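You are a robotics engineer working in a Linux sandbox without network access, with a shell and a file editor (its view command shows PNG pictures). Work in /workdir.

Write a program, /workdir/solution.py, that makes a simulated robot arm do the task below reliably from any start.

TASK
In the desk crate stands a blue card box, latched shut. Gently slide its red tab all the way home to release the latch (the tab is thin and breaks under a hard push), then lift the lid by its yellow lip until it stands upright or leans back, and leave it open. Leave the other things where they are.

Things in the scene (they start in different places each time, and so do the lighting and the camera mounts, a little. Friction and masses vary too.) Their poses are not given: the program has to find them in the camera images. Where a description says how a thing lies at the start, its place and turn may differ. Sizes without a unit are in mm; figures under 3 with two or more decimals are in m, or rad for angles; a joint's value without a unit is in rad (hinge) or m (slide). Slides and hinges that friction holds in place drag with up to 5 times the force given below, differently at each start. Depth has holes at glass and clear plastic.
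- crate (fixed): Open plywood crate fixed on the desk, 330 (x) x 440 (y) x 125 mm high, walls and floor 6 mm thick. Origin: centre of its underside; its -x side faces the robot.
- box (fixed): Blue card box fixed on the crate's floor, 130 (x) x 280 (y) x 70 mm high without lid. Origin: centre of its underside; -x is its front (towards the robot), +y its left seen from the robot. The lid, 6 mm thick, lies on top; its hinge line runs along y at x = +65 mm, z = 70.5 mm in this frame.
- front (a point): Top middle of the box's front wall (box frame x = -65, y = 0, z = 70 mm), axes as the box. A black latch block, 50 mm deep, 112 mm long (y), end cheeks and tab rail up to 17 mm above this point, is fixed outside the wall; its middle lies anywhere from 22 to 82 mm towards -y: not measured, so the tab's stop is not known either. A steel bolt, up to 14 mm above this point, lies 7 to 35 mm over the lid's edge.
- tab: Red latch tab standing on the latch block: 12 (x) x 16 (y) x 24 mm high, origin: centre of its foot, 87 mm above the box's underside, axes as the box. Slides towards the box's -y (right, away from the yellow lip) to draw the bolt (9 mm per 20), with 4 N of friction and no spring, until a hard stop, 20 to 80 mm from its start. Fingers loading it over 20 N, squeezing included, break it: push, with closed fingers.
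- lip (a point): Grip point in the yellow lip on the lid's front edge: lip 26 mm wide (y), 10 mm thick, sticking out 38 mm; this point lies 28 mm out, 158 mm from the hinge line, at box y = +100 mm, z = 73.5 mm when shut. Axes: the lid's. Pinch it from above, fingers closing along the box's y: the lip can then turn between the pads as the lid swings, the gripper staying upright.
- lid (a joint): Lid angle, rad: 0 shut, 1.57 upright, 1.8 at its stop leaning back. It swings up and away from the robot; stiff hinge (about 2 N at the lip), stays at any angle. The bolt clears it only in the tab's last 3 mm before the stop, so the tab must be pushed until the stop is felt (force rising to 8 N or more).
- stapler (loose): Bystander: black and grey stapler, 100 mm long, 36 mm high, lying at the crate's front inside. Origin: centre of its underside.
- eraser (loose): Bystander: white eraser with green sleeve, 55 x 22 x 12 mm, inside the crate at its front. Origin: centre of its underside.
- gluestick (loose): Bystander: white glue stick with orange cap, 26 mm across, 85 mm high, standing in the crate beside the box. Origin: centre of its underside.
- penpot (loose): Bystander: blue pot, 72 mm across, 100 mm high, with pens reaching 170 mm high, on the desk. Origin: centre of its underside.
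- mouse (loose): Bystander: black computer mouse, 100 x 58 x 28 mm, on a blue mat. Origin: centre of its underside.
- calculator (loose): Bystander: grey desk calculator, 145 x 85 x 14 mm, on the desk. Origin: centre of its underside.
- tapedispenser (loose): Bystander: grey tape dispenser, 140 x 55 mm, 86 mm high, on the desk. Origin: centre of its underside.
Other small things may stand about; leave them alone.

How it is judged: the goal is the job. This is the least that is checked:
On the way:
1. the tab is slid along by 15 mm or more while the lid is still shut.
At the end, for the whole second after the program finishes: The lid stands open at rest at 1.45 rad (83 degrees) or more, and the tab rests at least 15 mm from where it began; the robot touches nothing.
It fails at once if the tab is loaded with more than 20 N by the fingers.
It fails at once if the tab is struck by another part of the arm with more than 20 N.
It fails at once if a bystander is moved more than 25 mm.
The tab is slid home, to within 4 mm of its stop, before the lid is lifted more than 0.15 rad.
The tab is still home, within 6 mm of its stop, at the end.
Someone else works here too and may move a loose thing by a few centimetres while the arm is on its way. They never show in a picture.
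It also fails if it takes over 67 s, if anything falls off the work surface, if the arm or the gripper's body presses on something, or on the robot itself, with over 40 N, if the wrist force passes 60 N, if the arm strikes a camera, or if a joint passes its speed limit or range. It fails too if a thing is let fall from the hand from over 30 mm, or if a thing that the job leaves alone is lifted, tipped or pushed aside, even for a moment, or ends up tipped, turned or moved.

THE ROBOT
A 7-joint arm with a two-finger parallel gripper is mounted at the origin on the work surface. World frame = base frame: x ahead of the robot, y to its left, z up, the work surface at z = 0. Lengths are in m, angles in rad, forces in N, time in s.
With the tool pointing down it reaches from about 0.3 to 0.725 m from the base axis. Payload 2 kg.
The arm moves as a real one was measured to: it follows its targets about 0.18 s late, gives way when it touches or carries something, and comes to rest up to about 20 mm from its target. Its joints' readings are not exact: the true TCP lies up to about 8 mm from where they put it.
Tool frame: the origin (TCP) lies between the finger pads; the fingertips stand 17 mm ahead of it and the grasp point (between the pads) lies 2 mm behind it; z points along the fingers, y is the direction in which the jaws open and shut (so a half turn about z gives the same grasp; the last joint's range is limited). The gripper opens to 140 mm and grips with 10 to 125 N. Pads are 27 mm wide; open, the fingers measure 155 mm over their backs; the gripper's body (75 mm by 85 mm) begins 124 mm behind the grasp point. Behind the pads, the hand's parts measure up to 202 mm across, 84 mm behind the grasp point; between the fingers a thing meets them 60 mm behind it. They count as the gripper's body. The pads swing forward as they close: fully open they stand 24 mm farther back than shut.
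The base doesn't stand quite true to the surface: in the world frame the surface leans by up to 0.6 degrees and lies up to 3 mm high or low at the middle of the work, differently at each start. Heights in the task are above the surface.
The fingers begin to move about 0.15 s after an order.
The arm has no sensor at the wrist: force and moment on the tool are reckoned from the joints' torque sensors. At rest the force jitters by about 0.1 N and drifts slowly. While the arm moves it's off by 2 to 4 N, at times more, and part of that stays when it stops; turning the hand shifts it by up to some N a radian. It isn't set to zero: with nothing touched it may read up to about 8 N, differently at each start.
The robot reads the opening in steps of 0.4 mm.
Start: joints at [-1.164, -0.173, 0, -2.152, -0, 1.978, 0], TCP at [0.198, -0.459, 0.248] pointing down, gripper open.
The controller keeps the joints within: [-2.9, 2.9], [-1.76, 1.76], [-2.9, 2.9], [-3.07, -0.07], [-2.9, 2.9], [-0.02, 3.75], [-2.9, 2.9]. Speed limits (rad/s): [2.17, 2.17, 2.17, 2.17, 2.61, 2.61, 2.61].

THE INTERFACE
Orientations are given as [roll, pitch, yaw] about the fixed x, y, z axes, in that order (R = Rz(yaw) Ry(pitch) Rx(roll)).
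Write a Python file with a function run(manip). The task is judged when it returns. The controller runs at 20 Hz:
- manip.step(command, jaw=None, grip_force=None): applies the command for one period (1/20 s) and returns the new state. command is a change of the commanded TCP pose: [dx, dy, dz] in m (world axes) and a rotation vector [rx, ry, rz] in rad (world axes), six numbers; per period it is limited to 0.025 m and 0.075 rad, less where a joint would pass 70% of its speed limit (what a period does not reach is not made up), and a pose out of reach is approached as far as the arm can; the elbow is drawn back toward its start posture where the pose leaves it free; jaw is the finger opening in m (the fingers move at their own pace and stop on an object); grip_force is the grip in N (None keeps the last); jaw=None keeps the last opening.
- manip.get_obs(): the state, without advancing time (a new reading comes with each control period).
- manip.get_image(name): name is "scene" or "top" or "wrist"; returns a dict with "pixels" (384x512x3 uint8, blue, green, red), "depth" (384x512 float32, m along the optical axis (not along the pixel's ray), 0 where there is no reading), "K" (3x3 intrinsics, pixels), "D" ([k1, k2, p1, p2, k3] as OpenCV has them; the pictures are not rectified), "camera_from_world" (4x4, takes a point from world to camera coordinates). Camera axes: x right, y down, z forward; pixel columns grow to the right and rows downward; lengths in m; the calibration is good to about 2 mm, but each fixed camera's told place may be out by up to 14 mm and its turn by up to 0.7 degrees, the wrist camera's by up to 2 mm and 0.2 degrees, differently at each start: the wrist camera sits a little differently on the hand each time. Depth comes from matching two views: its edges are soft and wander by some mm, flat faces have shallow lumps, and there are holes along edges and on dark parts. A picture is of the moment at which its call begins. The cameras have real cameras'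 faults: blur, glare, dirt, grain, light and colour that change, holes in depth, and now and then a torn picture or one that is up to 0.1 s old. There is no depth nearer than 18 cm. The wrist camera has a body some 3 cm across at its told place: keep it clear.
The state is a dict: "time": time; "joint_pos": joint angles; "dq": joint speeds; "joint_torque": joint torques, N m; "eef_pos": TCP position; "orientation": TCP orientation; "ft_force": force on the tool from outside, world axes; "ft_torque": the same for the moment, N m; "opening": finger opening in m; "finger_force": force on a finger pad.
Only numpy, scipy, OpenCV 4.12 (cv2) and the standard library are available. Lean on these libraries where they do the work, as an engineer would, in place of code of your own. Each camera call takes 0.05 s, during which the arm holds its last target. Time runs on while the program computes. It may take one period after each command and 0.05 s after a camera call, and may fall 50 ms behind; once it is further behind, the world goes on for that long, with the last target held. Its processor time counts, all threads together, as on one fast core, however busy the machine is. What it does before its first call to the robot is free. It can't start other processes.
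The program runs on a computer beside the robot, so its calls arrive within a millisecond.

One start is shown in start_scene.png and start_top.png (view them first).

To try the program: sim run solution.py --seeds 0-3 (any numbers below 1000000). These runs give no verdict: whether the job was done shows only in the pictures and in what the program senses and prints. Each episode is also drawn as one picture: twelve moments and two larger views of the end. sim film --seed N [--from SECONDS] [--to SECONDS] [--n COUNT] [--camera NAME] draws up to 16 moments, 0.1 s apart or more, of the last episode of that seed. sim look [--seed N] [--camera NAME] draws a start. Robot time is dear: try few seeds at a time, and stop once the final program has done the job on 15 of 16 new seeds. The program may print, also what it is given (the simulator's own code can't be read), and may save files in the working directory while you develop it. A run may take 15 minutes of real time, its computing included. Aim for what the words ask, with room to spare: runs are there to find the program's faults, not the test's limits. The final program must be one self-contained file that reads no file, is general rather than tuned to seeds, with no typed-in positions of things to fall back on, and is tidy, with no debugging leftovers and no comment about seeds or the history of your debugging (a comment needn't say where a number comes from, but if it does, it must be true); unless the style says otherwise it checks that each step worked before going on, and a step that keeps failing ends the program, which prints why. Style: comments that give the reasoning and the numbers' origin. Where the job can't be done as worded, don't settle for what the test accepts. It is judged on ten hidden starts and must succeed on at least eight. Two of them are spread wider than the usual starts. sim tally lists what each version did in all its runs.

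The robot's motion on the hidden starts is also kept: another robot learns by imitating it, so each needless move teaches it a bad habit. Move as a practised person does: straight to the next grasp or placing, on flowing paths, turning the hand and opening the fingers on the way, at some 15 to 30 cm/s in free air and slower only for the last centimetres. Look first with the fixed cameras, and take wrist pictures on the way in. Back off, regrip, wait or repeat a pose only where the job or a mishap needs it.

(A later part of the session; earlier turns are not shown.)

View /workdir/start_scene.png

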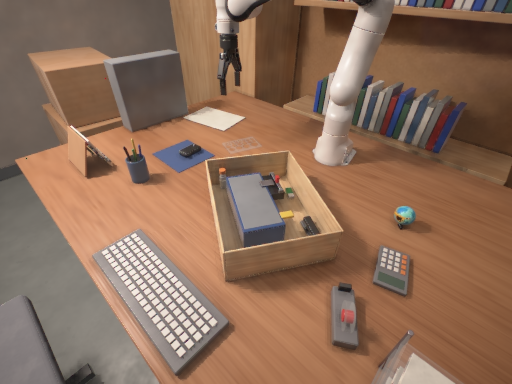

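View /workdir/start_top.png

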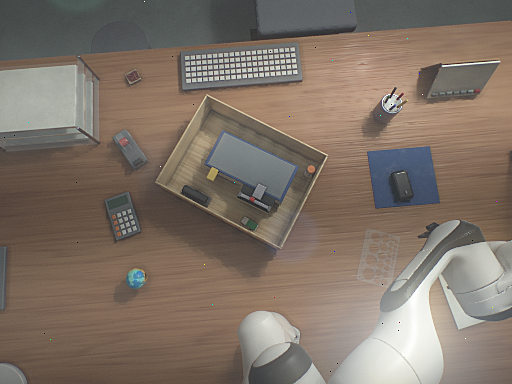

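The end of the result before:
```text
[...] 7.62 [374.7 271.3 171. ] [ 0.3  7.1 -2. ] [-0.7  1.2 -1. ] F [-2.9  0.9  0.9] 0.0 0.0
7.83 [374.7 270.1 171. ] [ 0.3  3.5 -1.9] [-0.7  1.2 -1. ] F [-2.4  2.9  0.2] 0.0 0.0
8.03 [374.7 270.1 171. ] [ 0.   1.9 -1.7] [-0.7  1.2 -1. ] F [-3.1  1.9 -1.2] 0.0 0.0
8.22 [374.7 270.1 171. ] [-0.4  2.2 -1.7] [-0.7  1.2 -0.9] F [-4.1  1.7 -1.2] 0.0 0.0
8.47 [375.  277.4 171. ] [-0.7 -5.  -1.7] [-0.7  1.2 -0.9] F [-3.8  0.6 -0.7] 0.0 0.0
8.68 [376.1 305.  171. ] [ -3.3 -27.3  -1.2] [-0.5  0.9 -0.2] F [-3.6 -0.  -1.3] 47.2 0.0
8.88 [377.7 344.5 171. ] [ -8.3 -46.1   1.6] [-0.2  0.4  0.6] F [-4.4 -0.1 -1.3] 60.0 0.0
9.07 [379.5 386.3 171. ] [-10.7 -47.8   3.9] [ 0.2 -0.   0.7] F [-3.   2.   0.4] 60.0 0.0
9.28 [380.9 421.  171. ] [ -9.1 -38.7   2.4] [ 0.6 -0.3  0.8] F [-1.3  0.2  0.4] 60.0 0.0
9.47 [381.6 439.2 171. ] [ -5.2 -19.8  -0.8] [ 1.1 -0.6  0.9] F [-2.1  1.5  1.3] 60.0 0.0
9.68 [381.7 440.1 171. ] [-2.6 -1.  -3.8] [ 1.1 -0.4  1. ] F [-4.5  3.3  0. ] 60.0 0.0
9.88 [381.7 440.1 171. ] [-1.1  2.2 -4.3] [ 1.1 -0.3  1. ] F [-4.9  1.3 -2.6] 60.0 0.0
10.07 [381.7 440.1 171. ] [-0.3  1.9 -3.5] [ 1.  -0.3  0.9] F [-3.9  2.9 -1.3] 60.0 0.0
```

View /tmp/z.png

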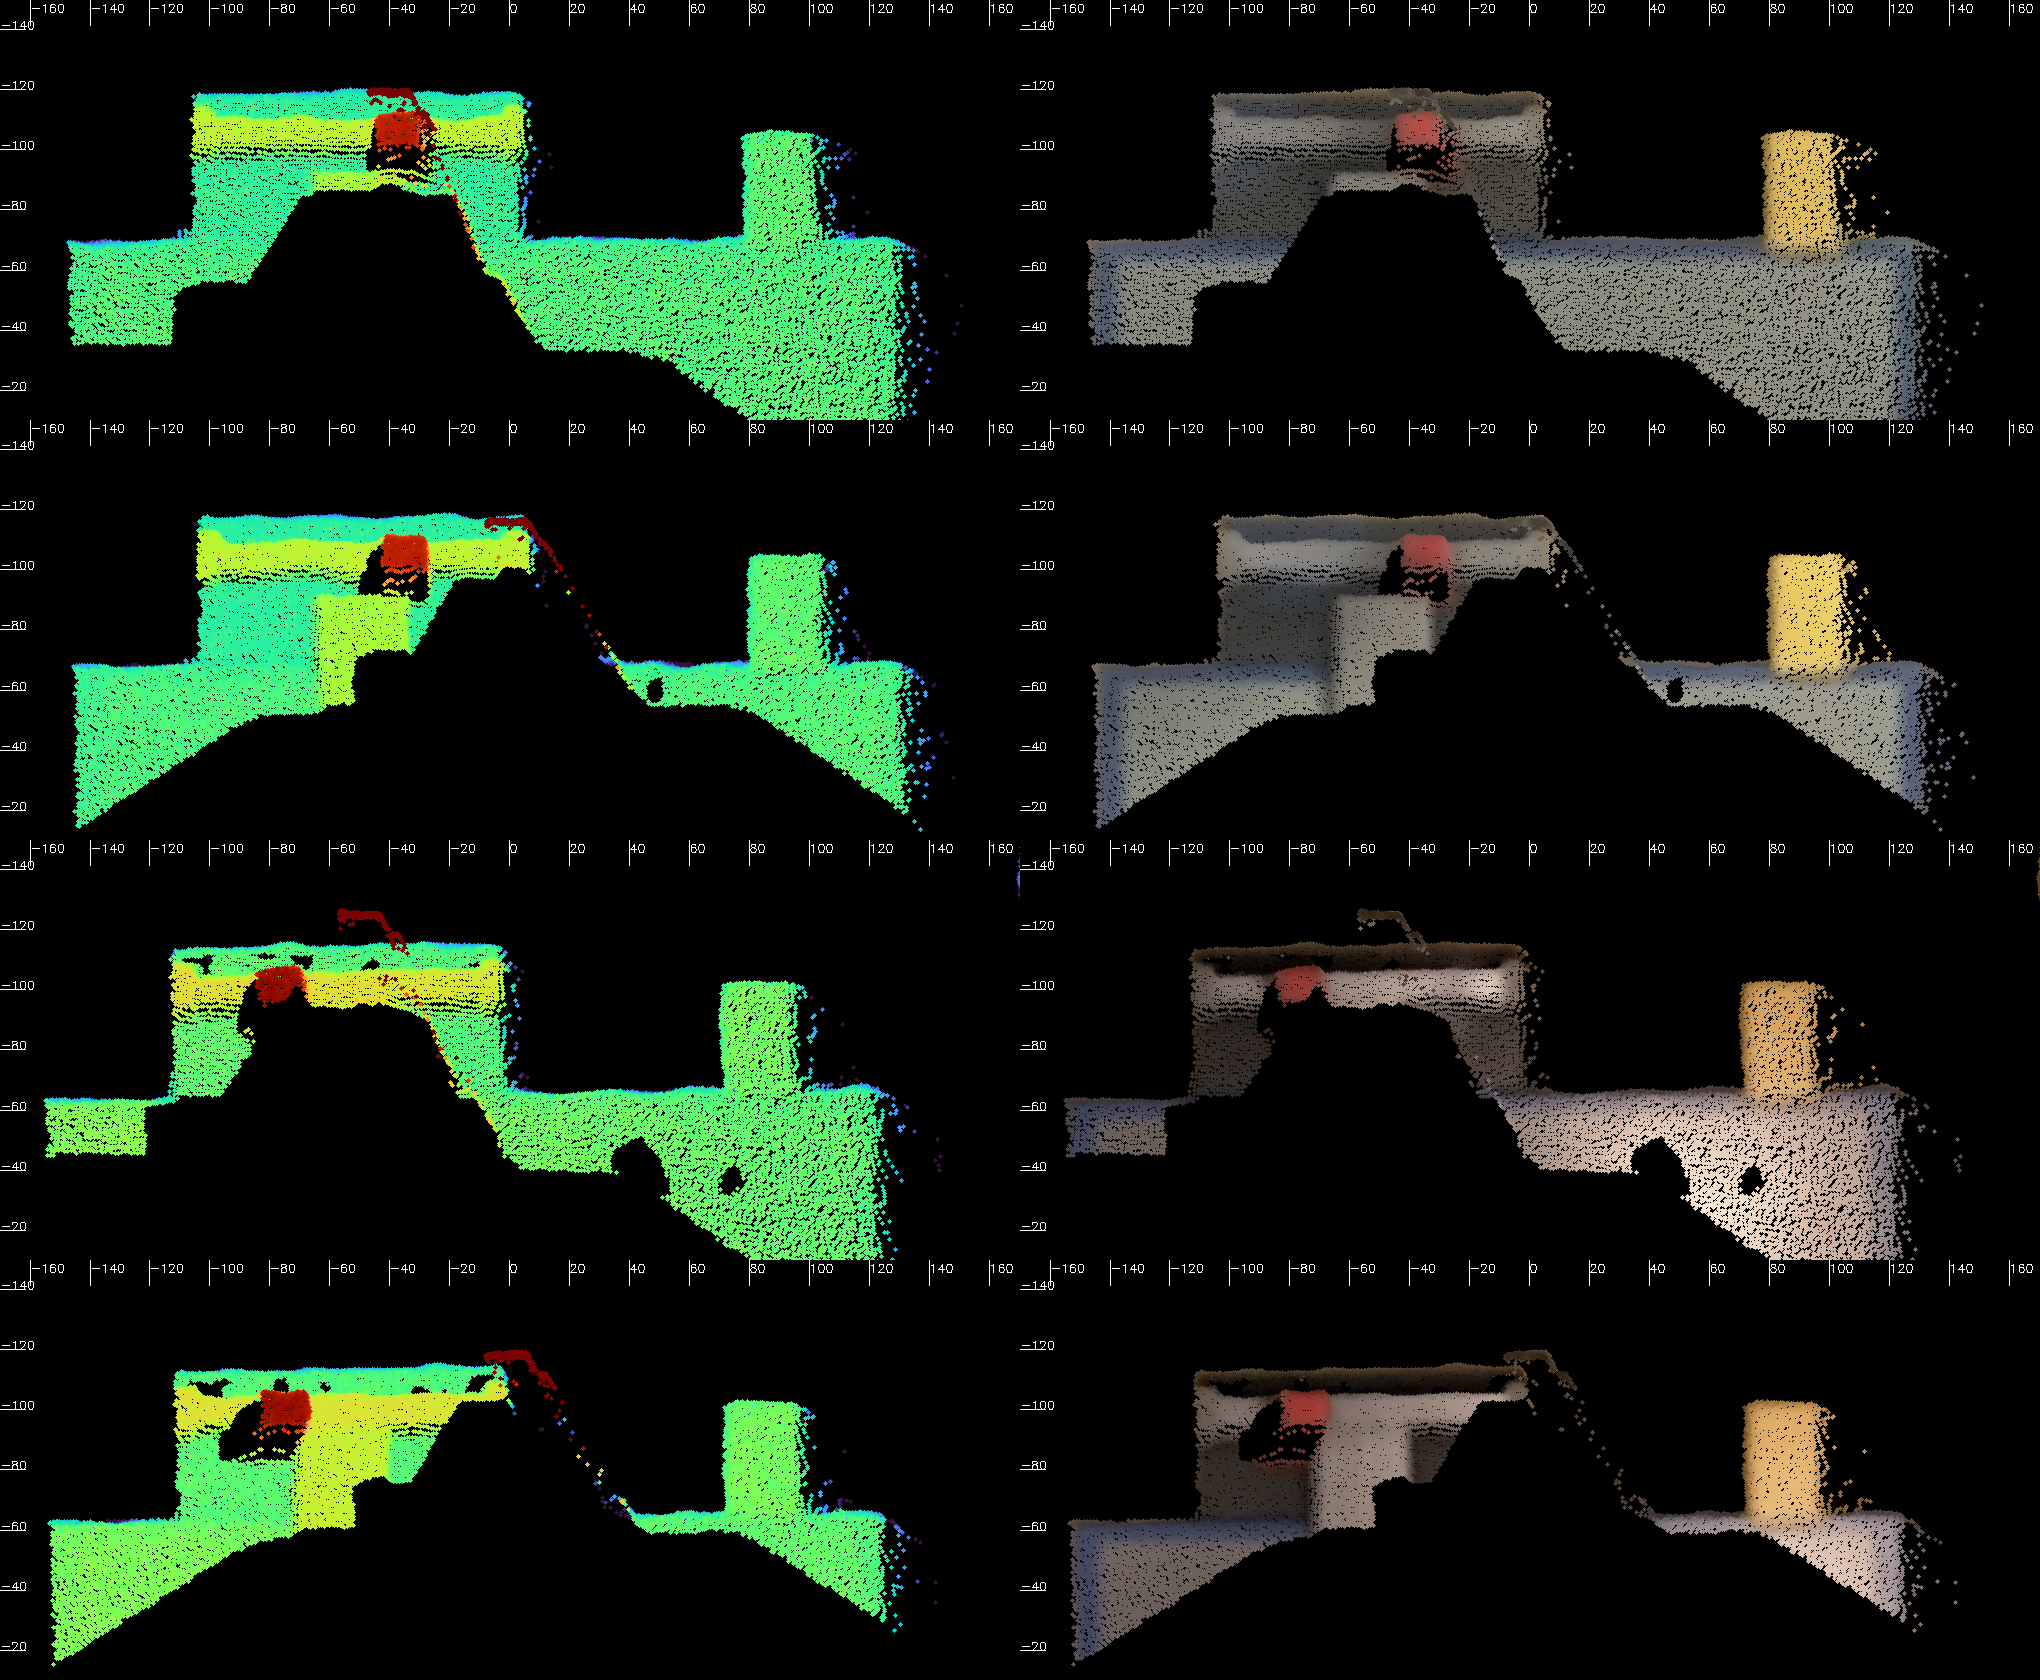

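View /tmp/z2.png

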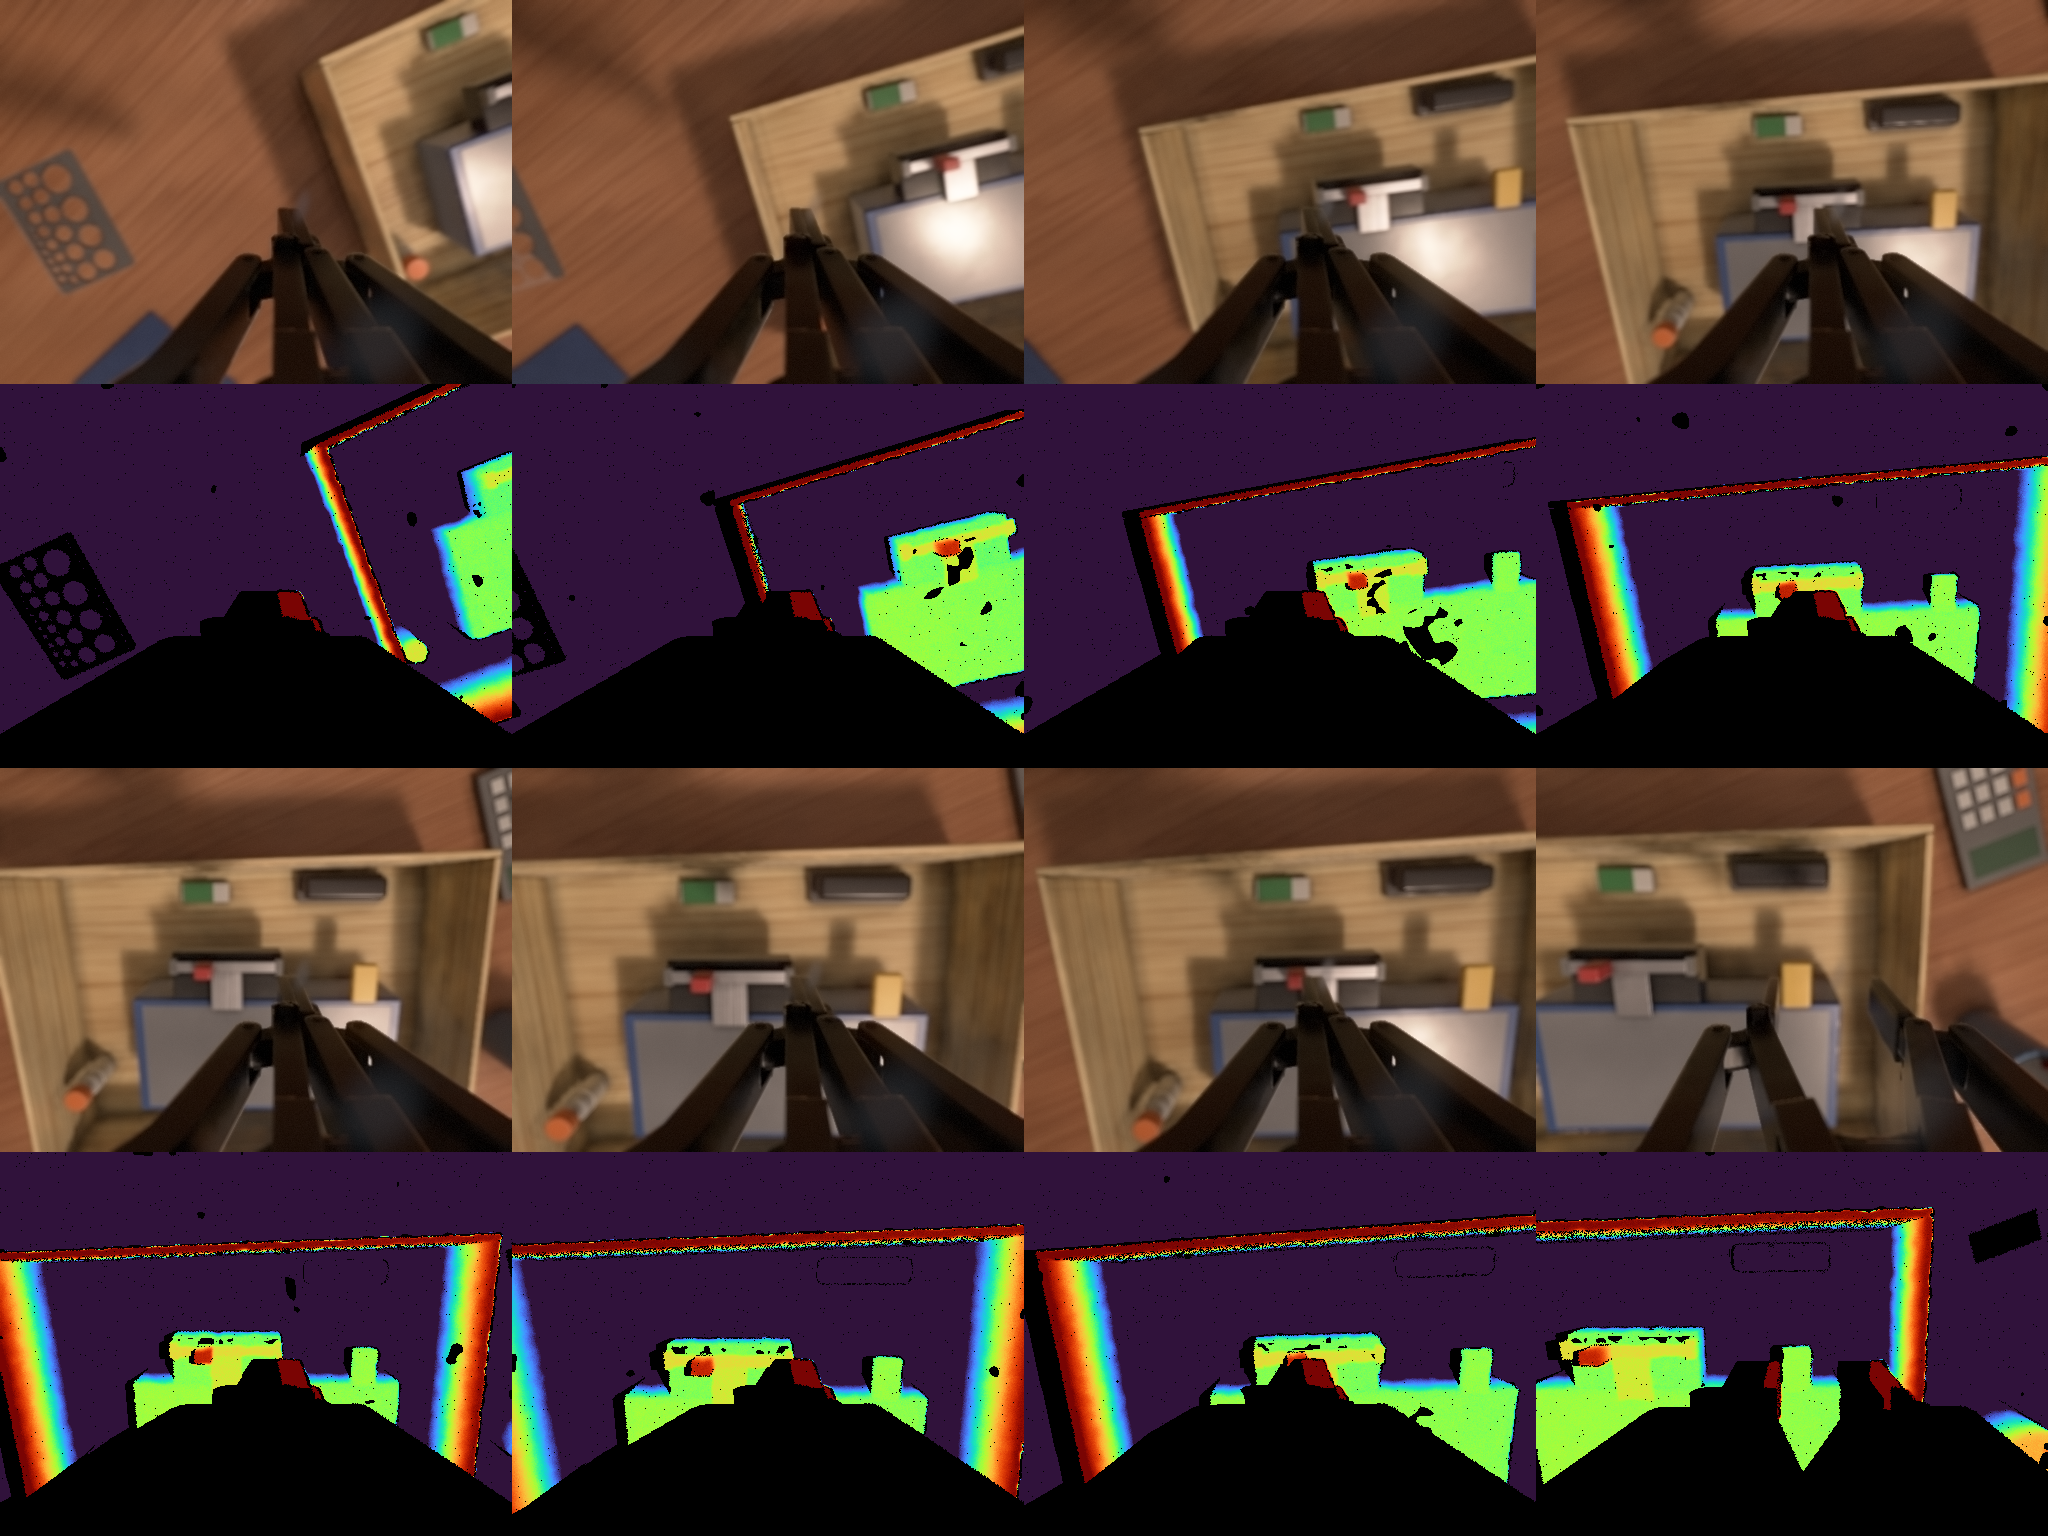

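```bash
cd /workdir; cat > dev/lag.py <<'E'
import pickle,glob,numpy as np
from scipy.optimize import least_squares
from scipy.signal import lfilter
for f in glob.glob('data/ex_*'):
    L=pickle.load(open(f,'rb'))['log']
    t=np.array([l['time'] for l in L]);k=np.round((t-t[0])*20).astype(int)
    U=np.array([l['cmd'] for l in L]);Y=np.array([l['eef_pos'] for l in L])
    Uf=U[np.searchsorted(k,np.arange(k[-1]+1),side='right')-1]
    for d in (0,1,2):
        def res(p):
            u=np.vstack([Uf[:1]]*d+[Uf])[:len(Uf)]-Uf[0]
            y=lfilter([p[0]],[1,p[0]-1],u,axis=0);y=lfilter([p[1]],[1,p[1]-1],y,axis=0)+Uf[0]
            return np.diff(y[k]-Y,axis=0).ravel()
        r=least_squares(res,[.5,.6]);print(f,d,r.x,np.std(r.fun)*1e3)
    F=np.array([l['ft_force'] for l in L]);print(F.std(0),[round(np.corrcoef(F[:-j,1],F[j:,1])[0,1],2) for j in (1,2,3,5)])
E
python3 dev/lag.py
```

```text
data/ex_03ea1c17.pkl 0 [0.31480476 0.31479064] 0.7749553505878649
data/ex_03ea1c17.pkl 1 [0.37750242 0.37751873] 0.6868391272066633
data/ex_03ea1c17.pkl 2 [0.4545949  0.45465131] 0.6334187532594626
[1.03633562 1.0761998  0.99303043] [np.float64(0.51), np.float64(0.28), np.float64(0.3), np.float64(0.23)]
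data/ex_03d2b92a.pkl 0 [0.30640104 0.30641808] 0.608301584497434
data/ex_03d2b92a.pkl 1 [0.36574093 0.36569429] 0.5263519289949303
data/ex_03d2b92a.pkl 2 [0.44342503 0.44344801] 0.4659545552322903
[1.16556638 1.05399938 1.05449467] [np.float64(0.52), np.float64(0.46), np.float64(0.29), np.float64(0.31)]
```

```bash
cd /workdir; cat > solution.py <<'E'
"""Unlatch the blue box in the crate and swing its lid open.

The hand keeps one attitude throughout: fingers down, jaws along the box's y,
wrist camera on the robot's side. So it can push the tab with the back of its
shut fingers and pinch the lip without turning in between, and the camera is
never in the way of the lid.

  1. A fixed camera gives the box roughly; wrist pictures refine it on the way.
  2. The shut fingers come down beside the tab and push it to its stop.
  3. On the way to the lip a wrist picture confirms that the tab is home.
  4. The lip is pinched and carried round the hinge to just past upright.
  5. The hand lets go and rises, and a picture confirms the lid's angle.

Lengths are in m, angles in rad, forces in N. Positions "in the box frame" have
their origin at the centre of the box's underside, as in the task description.
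"""
from collections import deque

import cv2
import numpy as np
from scipy.spatial.transform import Rotation
from scipy.stats import theilslopes

DT = 0.05                       # control period
UP = np.array([0.0, 0.0, 1.0])

# Geometry from the task description (box frame).
CRATE_FLOOR = 0.006
HALF_DEPTH, HALF_WIDTH = 0.065, 0.140
LID_TOP = 0.0765                # hinge height plus the lid's 6 mm
HINGE_X, HINGE_Z = 0.065, 0.0705
LIP_Y, LIP_WIDTH, LIP_RADIUS = 0.100, 0.026, 0.158
LIP_RISE = 0.003                # the grip point lies this far above the hinge line
BLOCK_FRONT, BLOCK_LENGTH = -0.115, 0.112
TAB_FOOT, TAB_TOP, TAB_LENGTH = 0.087, 0.111, 0.016
TIP = 0.017                     # fingertips ahead of the TCP
FINGER = 0.0075                 # one fingertip's thickness: (155 - 140) / 2
# Geometry measured in wrist depth pictures.
TAB_X = -0.103                  # the line along which the tab runs
TAB_HOME = -0.040               # tab's middle at its stop, from the block's middle


class Failure(Exception):
    """A step that cannot be completed; the message says why."""


# ---------------------------------------------------------------- perception

class Box:
    """Where the box stands, and where its latch block and tab are along its y."""

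    def __init__(self, origin, yaw, block=None, tab=None):
        self.origin, self.yaw = np.asarray(origin, float), yaw
        self.block, self.tab = block, tab

    @property
    def axes(self):
        c, s = np.cos(self.yaw), np.sin(self.yaw)
        return np.array([[c, -s, 0.0], [s, c, 0.0], [0.0, 0.0, 1.0]])

    def to_world(self, points):
        return np.asarray(points) @ self.axes.T + self.origin

    def to_local(self, points):
        return (points - self.origin) @ self.axes


def point_cloud(image):
    """World points and colours of the pixels that have a depth reading."""
    depth, K = image["depth"], np.asarray(image["K"])
    rows, cols = depth.shape
    # The lens distortion is smooth, so a sparse grid of rays is interpolated.
    u, v = np.meshgrid(np.arange(cols // 4) * 4 + 1.5, np.arange(rows // 4) * 4 + 1.5)
    rays = cv2.undistortPoints(np.dstack([u, v]).reshape(-1, 1, 2), K, np.asarray(image["D"]))
    rays = cv2.resize(rays.reshape(*u.shape, 2).astype(np.float32), (cols, rows))
    valid = depth > 0
    z = depth[valid][:, None]
    pose = np.linalg.inv(image["camera_from_world"]).astype(np.float32)
    points = np.hstack([rays[valid] * z, z]) @ pose[:3, :3].T + pose[:3, 3]
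    return points, image["pixels"][valid]


def within(points, x, y, z):
    """Mask of the points inside the given (low, high) ranges."""
    mask = np.ones(len(points), bool)
    for values, (low, high) in zip(points.T, (x, y, z)):
        mask &= (values > low) & (values < high)
    return mask


def search_box(points):
    """Find the lid anywhere in reach, as a 130 x 280 mm plateau above the desk.

    Depth is used, not colour, because it holds up in glare and dim light.
    Returns a Box good to the fixed camera's 14 mm or so, or None.
    """
    cell, corner, shape = 0.005, np.array([0.15, -0.55]), (150, 220)
    far = corner + cell * np.array(shape) - 1e-4
    points = points[within(points, (corner[0], far[0]), (corner[1], far[1]), (-0.05, 0.15))]
    if len(points) < 5000:
        return None
    # Heights are taken from the desk as this camera sees it, which cancels
    # the camera's tilt error and the desk's lean.
    terms = np.c_[points[:, :2], np.ones(len(points))]
    desk = np.array([0.0, 0.0, np.median(points[:, 2])])
    for band in (0.02, 0.01, 0.005):
        on_desk = np.flatnonzero(abs(points[:, 2] - terms @ desk) < band)[::5]
        desk = np.linalg.lstsq(terms[on_desk], points[on_desk, 2], rcond=None)[0]
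    at_lid = abs(points[:, 2] - terms @ desk - CRATE_FLOOR - LID_TOP) < 0.014
    plateau = np.zeros(shape, np.float32)
    plateau[tuple(((points[at_lid, :2] - corner) / cell).astype(int).T)] = 1

    # Template: +1 on the lid, -1 in a 20 mm band round it, except where the
    # latch block may be. The front faces the robot, so half a turn is enough.
    gx, gy = np.mgrid[-36:37, -36:37] * cell
    best_score, best = 0.0, None
    for yaw in np.radians(np.arange(-80, 81, 2.5)):
        x, y = gx * np.cos(yaw) + gy * np.sin(yaw), gy * np.cos(yaw) - gx * np.sin(yaw)
        outside = np.maximum(abs(x) - HALF_DEPTH, abs(y) - HALF_WIDTH)
        template = np.clip(-outside / 0.003, -1, 1) * (outside < 0.02)
        template[(x < -HALF_DEPTH) & (y < 0.04)] = 0
        scores = cv2.filter2D(plateau, -1, template.astype(np.float32),
                              borderType=cv2.BORDER_CONSTANT)
        index = np.unravel_index(scores.argmax(), shape)
        if scores[index] > best_score:
            xy = corner + (np.array(index) + 0.5) * cell
            best_score = scores[index]
            best = Box([*xy, desk @ [*xy, 1] + CRATE_FLOOR], yaw)
    # A clear view scores about 0.9 of the lid's area.
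    return best if best_score * cell ** 2 > 0.55 * 4 * HALF_DEPTH * HALF_WIDTH else None


def find_span(values, length):
    """Middle and extent of the densest run of values that is about `length` long."""
    if len(values) < 12:
        return None, 0.0
    values = np.sort(values)
    counts = np.searchsorted(values, values + length) - np.arange(len(values))
    start = values[counts.argmax()]
    # The margin lets both ends of the run settle on the real edges.
    run = values[(values > start - 0.005) & (values < start + length + 0.005)]
    low, high = np.percentile(run, [2, 98])
    return (low + high) / 2, (high - low) / 0.96


def fit_box(points, colours, guess):
    """Refine a box whose lid is shut; `guess` may be out by 25 mm and 3 degrees.

    Returns None if the lid's edge or the lip is not clearly seen. The block
    and the tab are left None where only they are hidden.
    """
    keep = within(guess.to_local(points), (-0.145, 0.05), (-0.17, 0.17), (0.04, 0.14))
    points, colours = points[keep], colours[keep]
    box = Box(guess.origin.copy(), guess.yaw)

    # Height: from the middle of the lid.
    local = box.to_local(points)
    lid = local[within(local, (-0.045, 0.045), (-0.12, 0.12), (0.055, 0.1)), 2]
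    if len(lid) < 200:
        return None
    box.origin[2] += np.median(lid) - LID_TOP
    level = abs(points[:, 2] - box.origin[2] - LID_TOP - 0.002) < 0.013

    # x and yaw: from the foremost point in each 5 mm strip across the front,
    # which lies on the lid's edge or on the block's front.
    local = box.to_local(points[level])
    strips = np.floor(local[:, 1] / 0.005)
    y, front = [], []
    for strip in np.unique(strips):
        x = local[strips == strip, 0]
        if len(x) >= 12:
            y.append((strip + 0.5) * 0.005)
            front.append(np.percentile(x, 1))
    if len(y) < 25:
        return None
    y = np.array(y)
    shifts = np.array(front)[:, None] - [-HALF_DEPTH, BLOCK_FRONT]
    shifts = np.where(abs(shifts[:, 0]) < abs(shifts[:, 1]), shifts[:, 0], shifts[:, 1])
    # The lip's tip lies on neither line, and the corners are ragged.
    use = (abs(shifts) < 0.03) & (abs(y - LIP_Y) > 0.025) & (abs(y) < HALF_WIDTH)
    for band in (0.004, 0.003):
        if use.sum() < 20:
            return None
        slope, shift = theilslopes(shifts[use], y[use], method="joint")[:2]
        use = abs(shifts - shift - slope * y) < band
    box.origin = box.to_world([shift, 0, 0])
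    box.yaw -= np.arctan(slope)

    # y: from the lip, which is what has to be pinched.
    local = box.to_local(points[level])
    lip, width = find_span(local[within(local, (-0.098, -0.074), (0.06, 0.14), (0, 1)), 1], LIP_WIDTH)
    if abs(width - LIP_WIDTH) > 0.007:
        return None
    box.origin = box.to_world([0, lip - LIP_Y, 0])

    # The block, from its rail, and the tab, from its red top.
    local = box.to_local(points)
    rail = within(local, (BLOCK_FRONT, TAB_X + 0.008), (-0.146, 0.045), (0.066, TAB_TOP + 0.006))
    block, length = find_span(local[rail, 1], BLOCK_LENGTH)
    if abs(length - BLOCK_LENGTH) < 0.007:
        box.block = block
    blue, green, red = colours.T.astype(float)
    redness = red - np.maximum(blue, green)
    top = within(local, (TAB_X - 0.009, TAB_X + 0.009), (-0.14, 0.035), (TAB_FOOT + 0.012, TAB_TOP + 0.006))
    tab, length = find_span(local[top & (redness > 20), 1], TAB_LENGTH)
    if abs(length - TAB_LENGTH) < 0.006:
        box.tab = tab
    return box
E
cat > dev/t1.py <<'E'
import sys,pickle,glob,os,time,numpy as np
sys.path.insert(0,'.')
from solution import *
def show(b): return 'None' if b is None else '%s yaw %.2f block %s tab %s'%(np.round(b.origin*1e3,1),np.degrees(b.yaw),None if b.block is None else round(b.block*1e3,1),None if b.tab is None else round(b.tab*1e3,1))
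for f in sorted(glob.glob('data/cap_*'),key=os.path.getmtime):
    d=pickle.load(open(f,'rb'));print(f)
    for n in ('top','top2','scene'):
        t=time.process_time();P,C=point_cloud(d[n]);b=search_box(P);t1=time.process_time();b2=fit_box(P,C,b)
        print('  ',n,show(b),'->',show(b2),'%.3f %.3f'%(t1-t,time.process_time()-t1))
for f in glob.glob('data/ex_*'):
    d=pickle.load(open(f,'rb'));print(f);b=search_box(point_cloud(d['top'])[0])
    for o,im in d['ims']:
        t=time.process_time();P,C=point_cloud(im);t1=time.process_time();b2=fit_box(P,C,b);print('  ',show(b2),'%.3f %.3f'%(t1-t,time.process_time()-t1))
E
OMP_NUM_THREADS=1 OPENBLAS_NUM_THREADS=1 python3 dev/t1.py
```

```text
data/cap_03d2b92a.pkl
   top [502.5 -17.5  12.1] yaw -25.00 block None tab None -> [505.8 -19.6  12.4] yaw -26.24 block -41.7 tab -24.2 0.139 0.015
   top2 [502.5 -17.5  12.2] yaw -27.50 block None tab None -> None 0.121 0.007
   scene [487.5  -7.5  -9.3] yaw -27.50 block None tab None -> [489.5 -17.9  -7.9] yaw -26.49 block -33.9 tab None 0.120 0.009
data/cap_03a9ce81.pkl
   top [527.5  47.5  11.2] yaw -12.50 block None tab None -> None 0.120 0.008
   top2 [527.5  47.5  11.2] yaw -12.50 block None tab None -> [534.9  42.2  10.6] yaw -11.98 block -71.5 tab None 0.118 0.007
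   scene [542.5  52.5   8.1] yaw -12.50 block None tab None -> [545.2  44.5   8.5] yaw -13.06 block -71.7 tab None 0.119 0.008
data/cap_03bf9137.pkl
   top [572.5 -92.5   6.8] yaw 5.00 block None tab None -> None 0.122 0.008
   top2 [572.5 -92.5   6.9] yaw 2.50 block None tab None -> None 0.120 0.007
   scene [557.5 -87.5  -0. ] yaw 5.00 block None tab None -> None 0.121 0.007
data/cap_03b85d3a.pkl
   top [527.5  52.5   5.6] yaw -27.50 block None tab None -> None 0.124 0.008
   top2 [527.5  52.5   5.9] yaw -27.50 block None tab None -> None 0.126 0.008
   scene [547.5  47.5   7.6] yaw -27.50 block None tab None -> [548.5  41.5   7.1] yaw -27.41 block -42.5 tab None 0.122 0.008
data/cap_03cd0642.pkl
   top [547.5 157.5   4.2] yaw -2.50 block None tab None -> [554.6 159.    4.3] yaw 0.00 block -23.3 tab None 0.122 0.008
   top2 [552.5 157.5   4.4] yaw -2.50 block None tab None -> [554.8 158.3   4. ] yaw -0.85 block -25.1 tab None 0.122 0.009
   scene [562.5 157.5  12.5] yaw 2.50 block None tab None -> [560.8 156.6  12.6] yaw 0.97 block -20.2 tab None 0.125 0.009
data/cap_03b2744a.pkl
   top [ 612.5 -122.5   18.9] yaw 17.50 block None tab None -> [ 616.  -124.1   18.6] yaw 14.95 block -54.6 tab -34.7 0.126 0.008
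   top2 [ 612.5 -122.5   19. ] yaw 17.50 block None tab None -> [ 615.7 -122.8   18.7] yaw 15.26 block -56.1 tab -36.1 0.124 0.008
   scene [ 612.5 -112.5   11.8] yaw 15.00 block None tab None -> [ 617.2 -115.8   11.9] yaw 14.95 block None tab None 0.123 0.008
data/cap_03ea1c17.pkl
   top [567.5 137.5  23.1] yaw -22.50 block None tab None -> [571.1 131.7  23.4] yaw -23.00 block None tab None 0.124 0.009
   top2 [567.5 137.5  23. ] yaw -22.50 block None tab None -> [572.7 134.4  23.4] yaw -22.95 block -43.8 tab None 0.125 0.007
   scene [557.5 122.5  12. ] yaw -22.50 block None tab None -> [560.4 117.6  12.7] yaw -21.45 block -35.4 tab None 0.117 0.007
data/ex_03ea1c17.pkl
   None 0.007 0.005
   None 0.007 0.008
   [559.1 123.2  11.1] yaw -21.15 block -41.7 tab -59.1 0.007 0.007
   [561.8 122.8  11.4] yaw -21.15 block -40.2 tab -59.5 0.007 0.007
   [563.5 123.2  12. ] yaw -21.11 block -40.7 tab -59.4 0.007 0.007
   [563.4 124.2  12. ] yaw -21.11 block -41.2 tab -59.3 0.008 0.006
   [560.9 123.5  11.2] yaw -21.26 block -40.5 tab -60.0 0.007 0.008
   [566.5 124.6  12.5] yaw -21.05 block -39.5 tab -60.0 0.007 0.008
data/ex_03d2b92a.pkl
   None 0.008 0.007
   None 0.007 0.007
   [493.2 -24.4   9.7] yaw -26.07 block -42.4 tab -27.7 0.007 0.008
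   [495.2 -23.2  10.4] yaw -25.65 block -41.6 tab -27.6 0.007 0.007
   [496.3 -23.9  10.6] yaw -25.81 block -40.9 tab -26.8 0.007 0.007
   [497.1 -22.6  10.2] yaw -25.67 block -41.2 tab -27.4 0.007 0.007
   [494.5 -23.    9.9] yaw -25.85 block -41.4 tab -27.5 0.007 0.008
   [500.6 -22.4  10.6] yaw -25.87 block -40.0 tab -27.3 0.007 0.007
```

```bash
cd /workdir; python3 - <<'E'
s=open('solution.py').read()
s=s.replace('''            best = Box([*xy, desk @ [*xy, 1] + CRATE_FLOOR], yaw)
''','''            best = Box([*xy, desk @ [*xy, 1] + CRATE_FLOOR], yaw)
''')
s=s.replace('''    shifts = np.where(abs(shifts[:, 0]) < abs(shifts[:, 1]), shifts[:, 0], shifts[:, 1])
    # The lip's tip lies on neither line, and the corners are ragged.
    use = (abs(shifts) < 0.03) & (abs(y - LIP_Y) > 0.025) & (abs(y) < HALF_WIDTH)
    for band''','''    trials = np.arange(-0.04, 0.04, 0.002)
    votes = np.clip(1 - abs(shifts.ravel() - trials[:, None]) / 0.008, 0, 1).sum(axis=1)
    misses = abs(shifts - trials[votes.argmax()])
    shifts = shifts[np.arange(len(y)), misses.argmin(axis=1)]
    use = misses.min(axis=1) < 0.008        # leaves out the lip's tip, 12 mm from either line
    for band''')
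s=s.replace("(-0.145, 0.05), (-0.17, 0.17), (0.04, 0.14)","(-0.15, 0.05), (-0.175, 0.175), (0.04, 0.14)")
s=s.replace("(-0.098, -0.074), (0.06, 0.14)","(-0.098, -0.074), (0.05, 0.15)")
s=s.replace("`guess` may be out by 25 mm","`guess` may be out by 30 mm")
s=s.replace('''    blue, green, red = colours.T.astype(float)
    redness = red - np.maximum(blue, green)
''','')
s=s.replace("top & (redness > 20)","top & (redness(colours) > 20)")
s=s.replace('''def search_box(''','''def redness(colours):
    return colours[:, 2].astype(float) - colours[:, :2].max(axis=1)


def search_box(''')
s+='''

def first_look(arm):
    """The box and its tab from the fixed cameras, good enough to set off towards."""
    for _ in range(3):
        boxes = []
        for camera in ("top", "scene"):
            points, colours = point_cloud(arm.picture(camera))
            box = search_box(points)
            if box is None:
                continue
            # The tab is only a few pixels here: take the reddest spot over the rail.
            local = box.to_local(points)
            rail = within(local, (TAB_X - 0.015, TAB_X + 0.02), (-0.125, 0.03), (0.065, 0.13))
            if rail.sum() >= 20:
                box.tab = np.median(local[rail, 1][np.argsort(redness(colours[rail]))[-7:]])
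                boxes.append(box)
        if not boxes:
            continue
        # The two cameras' mounting errors are independent, so their mean is the
        # better guess; where they plainly disagree the view from above is trusted.
        boxes = [b for b in boxes if np.linalg.norm(b.origin[:2] - boxes[0].origin[:2]) < 0.06
                 and abs(b.yaw - boxes[0].yaw) < 0.15]
        xy = np.mean([b.origin[:2] for b in boxes], axis=0)
        # The desk's height is known better (3 mm) than these cameras measure it.
        return Box([*xy, CRATE_FLOOR], np.mean([b.yaw for b in boxes]), tab=boxes[0].tab)
    raise Failure("the fixed cameras do not show the shut box")


class Tracker:
    """Keeps the box's estimate up to date from wrist pictures.

    These are placed by the same joint readings that steer the arm, so the
    readings' error of up to 8 mm cancels as long as the picture was taken near
    where the hand is going. Hence only the last three count, and their median
    drops one that is stale or torn.
    """

    def __init__(self, arm, box):
        self.arm, self.box = arm, box
        self.poses, self.blocks, self.tabs = deque(maxlen=3), [], []

    def cloud(self):
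        """The wrist camera's points, less those on the fingers."""
        state = self.arm.state
        points, colours = point_cloud(self.arm.picture("wrist"))
        tool = (points - state["eef_pos"]) @ Rotation.from_euler("xyz", state["orientation"]).as_matrix()
        side = state["opening"] / 2 + 0.02
        clear = ~within(tool, (-0.03, 0.03), (-side, side), (-1, TIP + 0.004))
        return points[clear], colours[clear]

    def look(self):
        fit = fit_box(*self.cloud(), self.box)
        if fit is None:
            return
        self.poses.append([*fit.origin, fit.yaw])
        pose = np.median(self.poses, axis=0)
        self.box.origin, self.box.yaw = pose[:3], pose[3]
        if fit.block is not None:
            self.blocks.append(fit.block)
            self.box.block = np.median(self.blocks)
        if fit.tab is not None:
            self.tabs.append(fit.tab)
            self.box.tab = np.median(self.tabs)

    def lid_angle(self):
        """The lid's angle about its hinge from a wrist picture, or None."""
        local = self.box.to_local(self.cloud()[0])
        forward, up = HINGE_X - local[:, 0], local[:, 2] - HINGE_Z
        angle = np.arctan2(up, forward)
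        # In this ring round the hinge there is nothing but the lid.
        on_lid = (abs(np.hypot(forward, up) - 0.1) < 0.022) & (abs(local[:, 1]) < 0.125) \\
            & (angle > -0.1) & (angle < 1.95)
        return np.median(angle[on_lid]) if on_lid.sum() > 150 else None


# -------------------------------------------------------------------- motion

def smoothstep(s):
    s = np.clip(s, 0.0, 1.0)
    return s * s * (3 - 2 * s)


def limited(vector, length):
    return vector * min(1.0, length / max(np.linalg.norm(vector), 1e-12))


def rounded(corners, radius):
    """A polyline through `corners` with each inner corner replaced by a curve."""
    s = np.linspace(0, 1, 12)[:, None]
    pieces = [corners[:1]]
    for before, corner, after in zip(corners, corners[1:], corners[2:]):
        enter = corner + limited((before - corner) * 0.65, radius)
        leave = corner + limited((after - corner) * 0.65, radius)
        pieces.append((1 - s) ** 2 * enter + 2 * s * (1 - s) * corner + s ** 2 * leave)
    return np.vstack(pieces + [corners[-1:]])


def hand_attitude(box, tilt=0.0):
    """Fingers down (or `tilt` towards the box's back), jaws along the box's y."""
    return Rotation.from_euler("xyz", [np.pi, -tilt, box.yaw])


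class Arm:
    """Makes the TCP follow a reference despite the arm's lag and friction.

    Joint friction leaves the arm 5 to 10 mm off its target. The reading is
    compared with where a frictionless arm with the same lag would be, and the
    difference is integrated into a trim on the command.
    """

    def __init__(self, manip):
        self.manip = manip
        self.state = manip.get_obs()
        self.goal = np.array(self.state["eef_pos"])         # the reference
        self.attitude = Rotation.from_euler("xyz", self.state["orientation"])
        self.sent, self.sent_attitude = self.goal, self.attitude
        self.trim = np.zeros(3)
        self.delayed = deque([self.goal] * 3, maxlen=3)
        self.halfway = self.expected = self.goal
        self.forces = deque([self.state["ft_force"]], maxlen=12)
        self.track = deque([self.goal], maxlen=6)
        self.jaw = None

    @property
    def time(self):
        return self.state["time"]

    @property
    def position(self):
        return np.array(self.state["eef_pos"])

    def force(self, periods=3):
        """Mean of the latest readings; one alone is out by about 1 N when moving."""
        return np.mean(list(self.forces)[-periods:], axis=0)

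    def velocity(self):
        return (self.track[-1] - self.track[0]) / (DT * max(len(self.track) - 1, 1))

    def _update(self, state):
        # Fitted to logged moves: two periods' delay, then two first-order stages.
        for _ in range(round((state["time"] - self.time) / DT)):
            self.delayed.append(self.goal)
            self.halfway = self.halfway + 0.5 * (self.delayed[0] - self.halfway)
            self.expected = self.expected + 0.5 * (self.halfway - self.expected)
            self.forces.append(state["ft_force"])
            self.track.append(np.array(state["eef_pos"]))
        self.state = state

    def picture(self, camera):
        image = self.manip.get_image(camera)
        self._update(self.manip.get_obs())
        return image

    def step(self, goal=None, attitude=None, free=np.eye(3)):
        """One period. `free` projects on the directions not bound by a contact;
        in the others the trim would only wind up force."""
        if goal is not None:
            self.goal = goal
        if attitude is not None:
            self.attitude = attitude
        # 3.5 per second leaves some 50 degrees of phase margin with 0.2 s of lag.
        self.trim = limited(self.trim + 3.5 * DT * free @ (self.expected - self.position), 0.03)
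        # Kept inside the controller's limits per period, so that nothing is lost.
        move = limited(self.goal + self.trim - self.sent, 0.024)
        turn = limited((self.attitude * self.sent_attitude.inv()).as_rotvec(), 0.07)
        self.sent = self.sent + move
        self.sent_attitude = Rotation.from_rotvec(turn) * self.sent_attitude
        self._update(self.manip.step(np.r_[move, turn], jaw=self.jaw, grip_force=GRIP_FORCE))

    def glide(self, via, attitude, cruise, arrive, radius=0.06):
        """Move along a rounded path, yielding the distance to go after each period.

        `via` and `attitude` are functions, so the path follows the box's
        estimate as pictures improve it. The caller takes those pictures and
        works the jaws between the periods.
        """
        start, start_attitude = self.goal, self.attitude
        corners = np.array(via())
        share, speed, then = 0.0, 0.0, self.time - DT
        while share < 1:
            dt, then = min(self.time - then, 2 * DT), self.time
            corners += 0.35 * (np.array(via()) - corners)       # ease into corrections
            path = rounded(np.vstack([start, corners]), radius)
            along = np.r_[0, np.cumsum(np.linalg.norm(np.diff(path, axis=0), axis=1))]
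            length = max(along[-1], 1e-6)
            speed = min(cruise, speed + ACCELERATION * dt, arrive + 2.8 * (1 - share) * length)
            share = min(1.0, share + speed * dt / length)
            turn = (attitude() * start_attitude.inv()).as_rotvec() * smoothstep(share / 0.8)
            self.step(np.array([np.interp(share * length, along, axis) for axis in path.T]),
                      Rotation.from_rotvec(turn) * start_attitude)
            yield (1 - share) * length


# ------------------------------------------------------------------ the task

ACCELERATION = 0.7
GRIP_FORCE = 25.0
PUSH_HEIGHT = TAB_FOOT + 0.009 + TIP    # fingertips 9 mm over the rail, 15 mm down the tab
TOUCH = TAB_LENGTH / 2 + FINGER         # TCP to the tab's middle when they touch
RUN_UP = 0.012                          # gap between finger and tab on the way down
LIP_OPENING = 0.056                     # 15 mm of room on each side of the lip
OPEN_ANGLE = 1.66                       # past upright, and 22 mm short of the lid's stop
EASY_REACH = 0.70
HAND_LENGTH = 0.33


def reach_tab(arm, tracker):
    """Bring the shut fingers down on the rail, on the tab's +y side."""
    box = tracker.box

    def via():
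        goal = box.to_world([TAB_X, box.tab + TOUCH + RUN_UP, PUSH_HEIGHT])
        # 90 mm higher the fingertips clear the crate's wall and the pens.
        return [goal + 0.09 * UP, goal]

    def seen():
        return len(tracker.poses) >= 2 and tracker.tabs and tracker.blocks

    arm.jaw = 0.0
    for count, to_go in enumerate(arm.glide(via, lambda: hand_attitude(box), 0.28, 0.03)):
        if 0.035 < to_go < 0.22 and count % 3 == 0:
            tracker.look()
        if to_go < 0.045 and not seen():
            raise Failure("the wrist camera does not show the latch")


def push_tab(arm, box):
    """Slide the tab until its stop is felt."""
    along = box.axes[:, 1]
    across = np.eye(3) - np.outer(along, along)
    zero = arm.force(10)
    home = box.block + TAB_HOME + TOUCH
    speed = 0.0
    while True:
        to_go = box.to_local(arm.position)[1] - home
        load = (arm.force() - zero) @ along
        if load > 10 or to_go < -0.01:
            break
        speed = min(speed + 0.008, np.clip(2.0 * (to_go - 0.006), 0.01, 0.035))
        arm.step(arm.goal - along * speed * DT, free=across)
    print("push", to_go, load)


def lip_point(box, angle):
    c, s = np.cos(angle), np.sin(angle)
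    return box.to_world([HINGE_X - LIP_RADIUS * c + LIP_RISE * s, LIP_Y,
                         HINGE_Z + LIP_RADIUS * s + LIP_RISE * c])


def reach_lip(arm, tracker):
    box = tracker.box
    left_tab = arm.position
    first = arm.goal + box.axes @ [0, 0.04, 0.012]

    def via():
        goal = lip_point(box, 0.0) + 0.002 * UP
        return [first, goal + 0.05 * UP, goal]

    tracker.tabs.clear()
    for count, to_go in enumerate(arm.glide(via, lambda: hand_attitude(box), 0.22, 0.025, 0.04)):
        if np.linalg.norm(arm.position - left_tab) > 0.03:
            arm.jaw = LIP_OPENING
            if to_go > 0.015 and count % 3 == 0:
                tracker.look()
    print("tabs", np.array(tracker.tabs) - box.block)


def pinch(arm):
    for _ in range(2):
        arm.step()
    zero = arm.force(8)
    arm.jaw = 0.0
    for count in range(20):
        arm.step(free=np.eye(3) * (count < 4))
        if arm.state["finger_force"] > 0.5 * GRIP_FORCE:
            break
    return zero


def swing(arm, box, zero):
    offset = arm.goal - lip_point(box, 0.0)
    angle, rate = 0.0, 0.0
    while True:
        local = box.to_local(arm.position - offset)
        actual = np.arctan2(local[2] - HINGE_Z, HINGE_X - local[0]) - LIP_RISE / LIP_RADIUS
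        tangent = box.axes @ [np.sin(actual), 0, np.cos(actual)]
        force = arm.force() - zero
        if actual > OPEN_ANGLE - 0.03 or angle > OPEN_ANGLE + 0.2 or np.linalg.norm(force) > 30:
            break
        arm.trim += 0.002 * DT * (force - tangent * (force @ tangent))
        rate = min(rate + 1.2 * DT, 0.85, 0.1 + 1.8 * (OPEN_ANGLE - actual))
        angle += rate * DT
        arm.step(lip_point(box, angle) + offset, free=np.zeros((3, 3)))
    print("swing", angle, actual)


def let_go(arm, box):
    arm.jaw = LIP_OPENING
    for _ in range(20):
        arm.step(free=np.zeros((3, 3)))
        if arm.state["opening"] > LIP_WIDTH + 0.012:
            break
    goal = arm.goal + 0.06 * UP
    for _ in arm.glide(lambda: [goal], lambda: arm.attitude, 0.2, 0.03):
        pass


def run(manip):
    arm = Arm(manip)
    try:
        tracker = Tracker(arm, first_look(arm))
        print(vars(tracker.box))
        reach_tab(arm, tracker)
        print(vars(tracker.box), tracker.tabs, tracker.blocks)
        push_tab(arm, tracker.box)
        reach_lip(arm, tracker)
        print(vars(tracker.box))
        swing(arm, tracker.box, pinch(arm))
        let_go(arm, tracker.box)
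        print(tracker.lid_angle())
    except Failure as failure:
        print("Stopped:", failure)
'''
open('solution.py','w').write(s)
E
cat > dev/wrap.py <<'E'

import pickle as _pk, sys as _sys
_run = run
class _Spy:
    def __init__(s, m): s.m=m; s.log=[]; s.ims=[]; s.cmd=np.zeros(3)
    def get_obs(s): return s.m.get_obs()
    def get_image(s, n):
        o=s.m.get_obs(); im=s.m.get_image(n); s.ims.append((n,o,im)); return im
    def step(s, c, jaw=None, grip_force=None):
        o=s.m.step(c,jaw=jaw,grip_force=grip_force); s.cmd=s.cmd+c[:3]
        f=_sys._getframe(1); a=f.f_locals['self']
        while f.f_code.co_name in ('step','glide'): f=f.f_back
        b=_T[0].box if _T else None
        s.log.append(dict(o,sent=a.sent.copy(),goal=a.goal.copy(),exp=a.expected.copy(),trim=a.trim.copy(),ph=f.f_code.co_name,box=None if b is None else (b.origin.copy(),b.yaw,b.block,b.tab)))
        return o
_T=[]
_ti=Tracker.__init__
def _ti2(s,*a): _ti(s,*a); _T[:]=[s]
Tracker.__init__=_ti2
def run(manip):
    s=_Spy(manip); _T.clear()
    try: _run(s)
    finally: _pk.dump(dict(log=s.log,ims=s.ims),open('data/last.pkl','wb'))
E
cat > dev/go.sh <<'E'
#!/bin/bash
cd /workdir; cat solution.py $EXTRA dev/wrap.py > dev/try.py
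for s in "$@"; do rm -f data/last.pkl; sim run dev/try.py --seeds $s-$s | grep -v '^1 run'; mv data/last.pkl data/run_$s.pkl; done
E
cat > dev/show.py <<'E'
import pickle,sys,numpy as np
sys.path.insert(0,'.')
from solution import Box
d=pickle.load(open('data/run_%s.pkl'%sys.argv[1],'rb'));ph=sys.argv[2].split(',') if len(sys.argv)>2 else None;st=int(sys.argv[3]) if len(sys.argv)>3 else 1
f=lambda v:' '.join('%6.1f'%x for x in v)
for l in [l for l in d['log'] if not ph or ph==['all'] or l['ph'] in ph][::st]:
    b=Box(*l['box']);A=b.axes
    print('%5.2f %-9s'%(l['time'],l['ph'][:9]),'p',f(b.to_local(l['eef_pos'])*1e3),'| err',f((l['eef_pos']-l['exp'])@A*1e3),'| trim',f(l['trim']@A*1e3),'| F',f(l['ft_force']@A),'| %.1f %.1f'%(l['opening']*1e3,l['finger_force']))
E
chmod +x dev/go.sh; dev/go.sh 2; python3 dev/show.py 2
```

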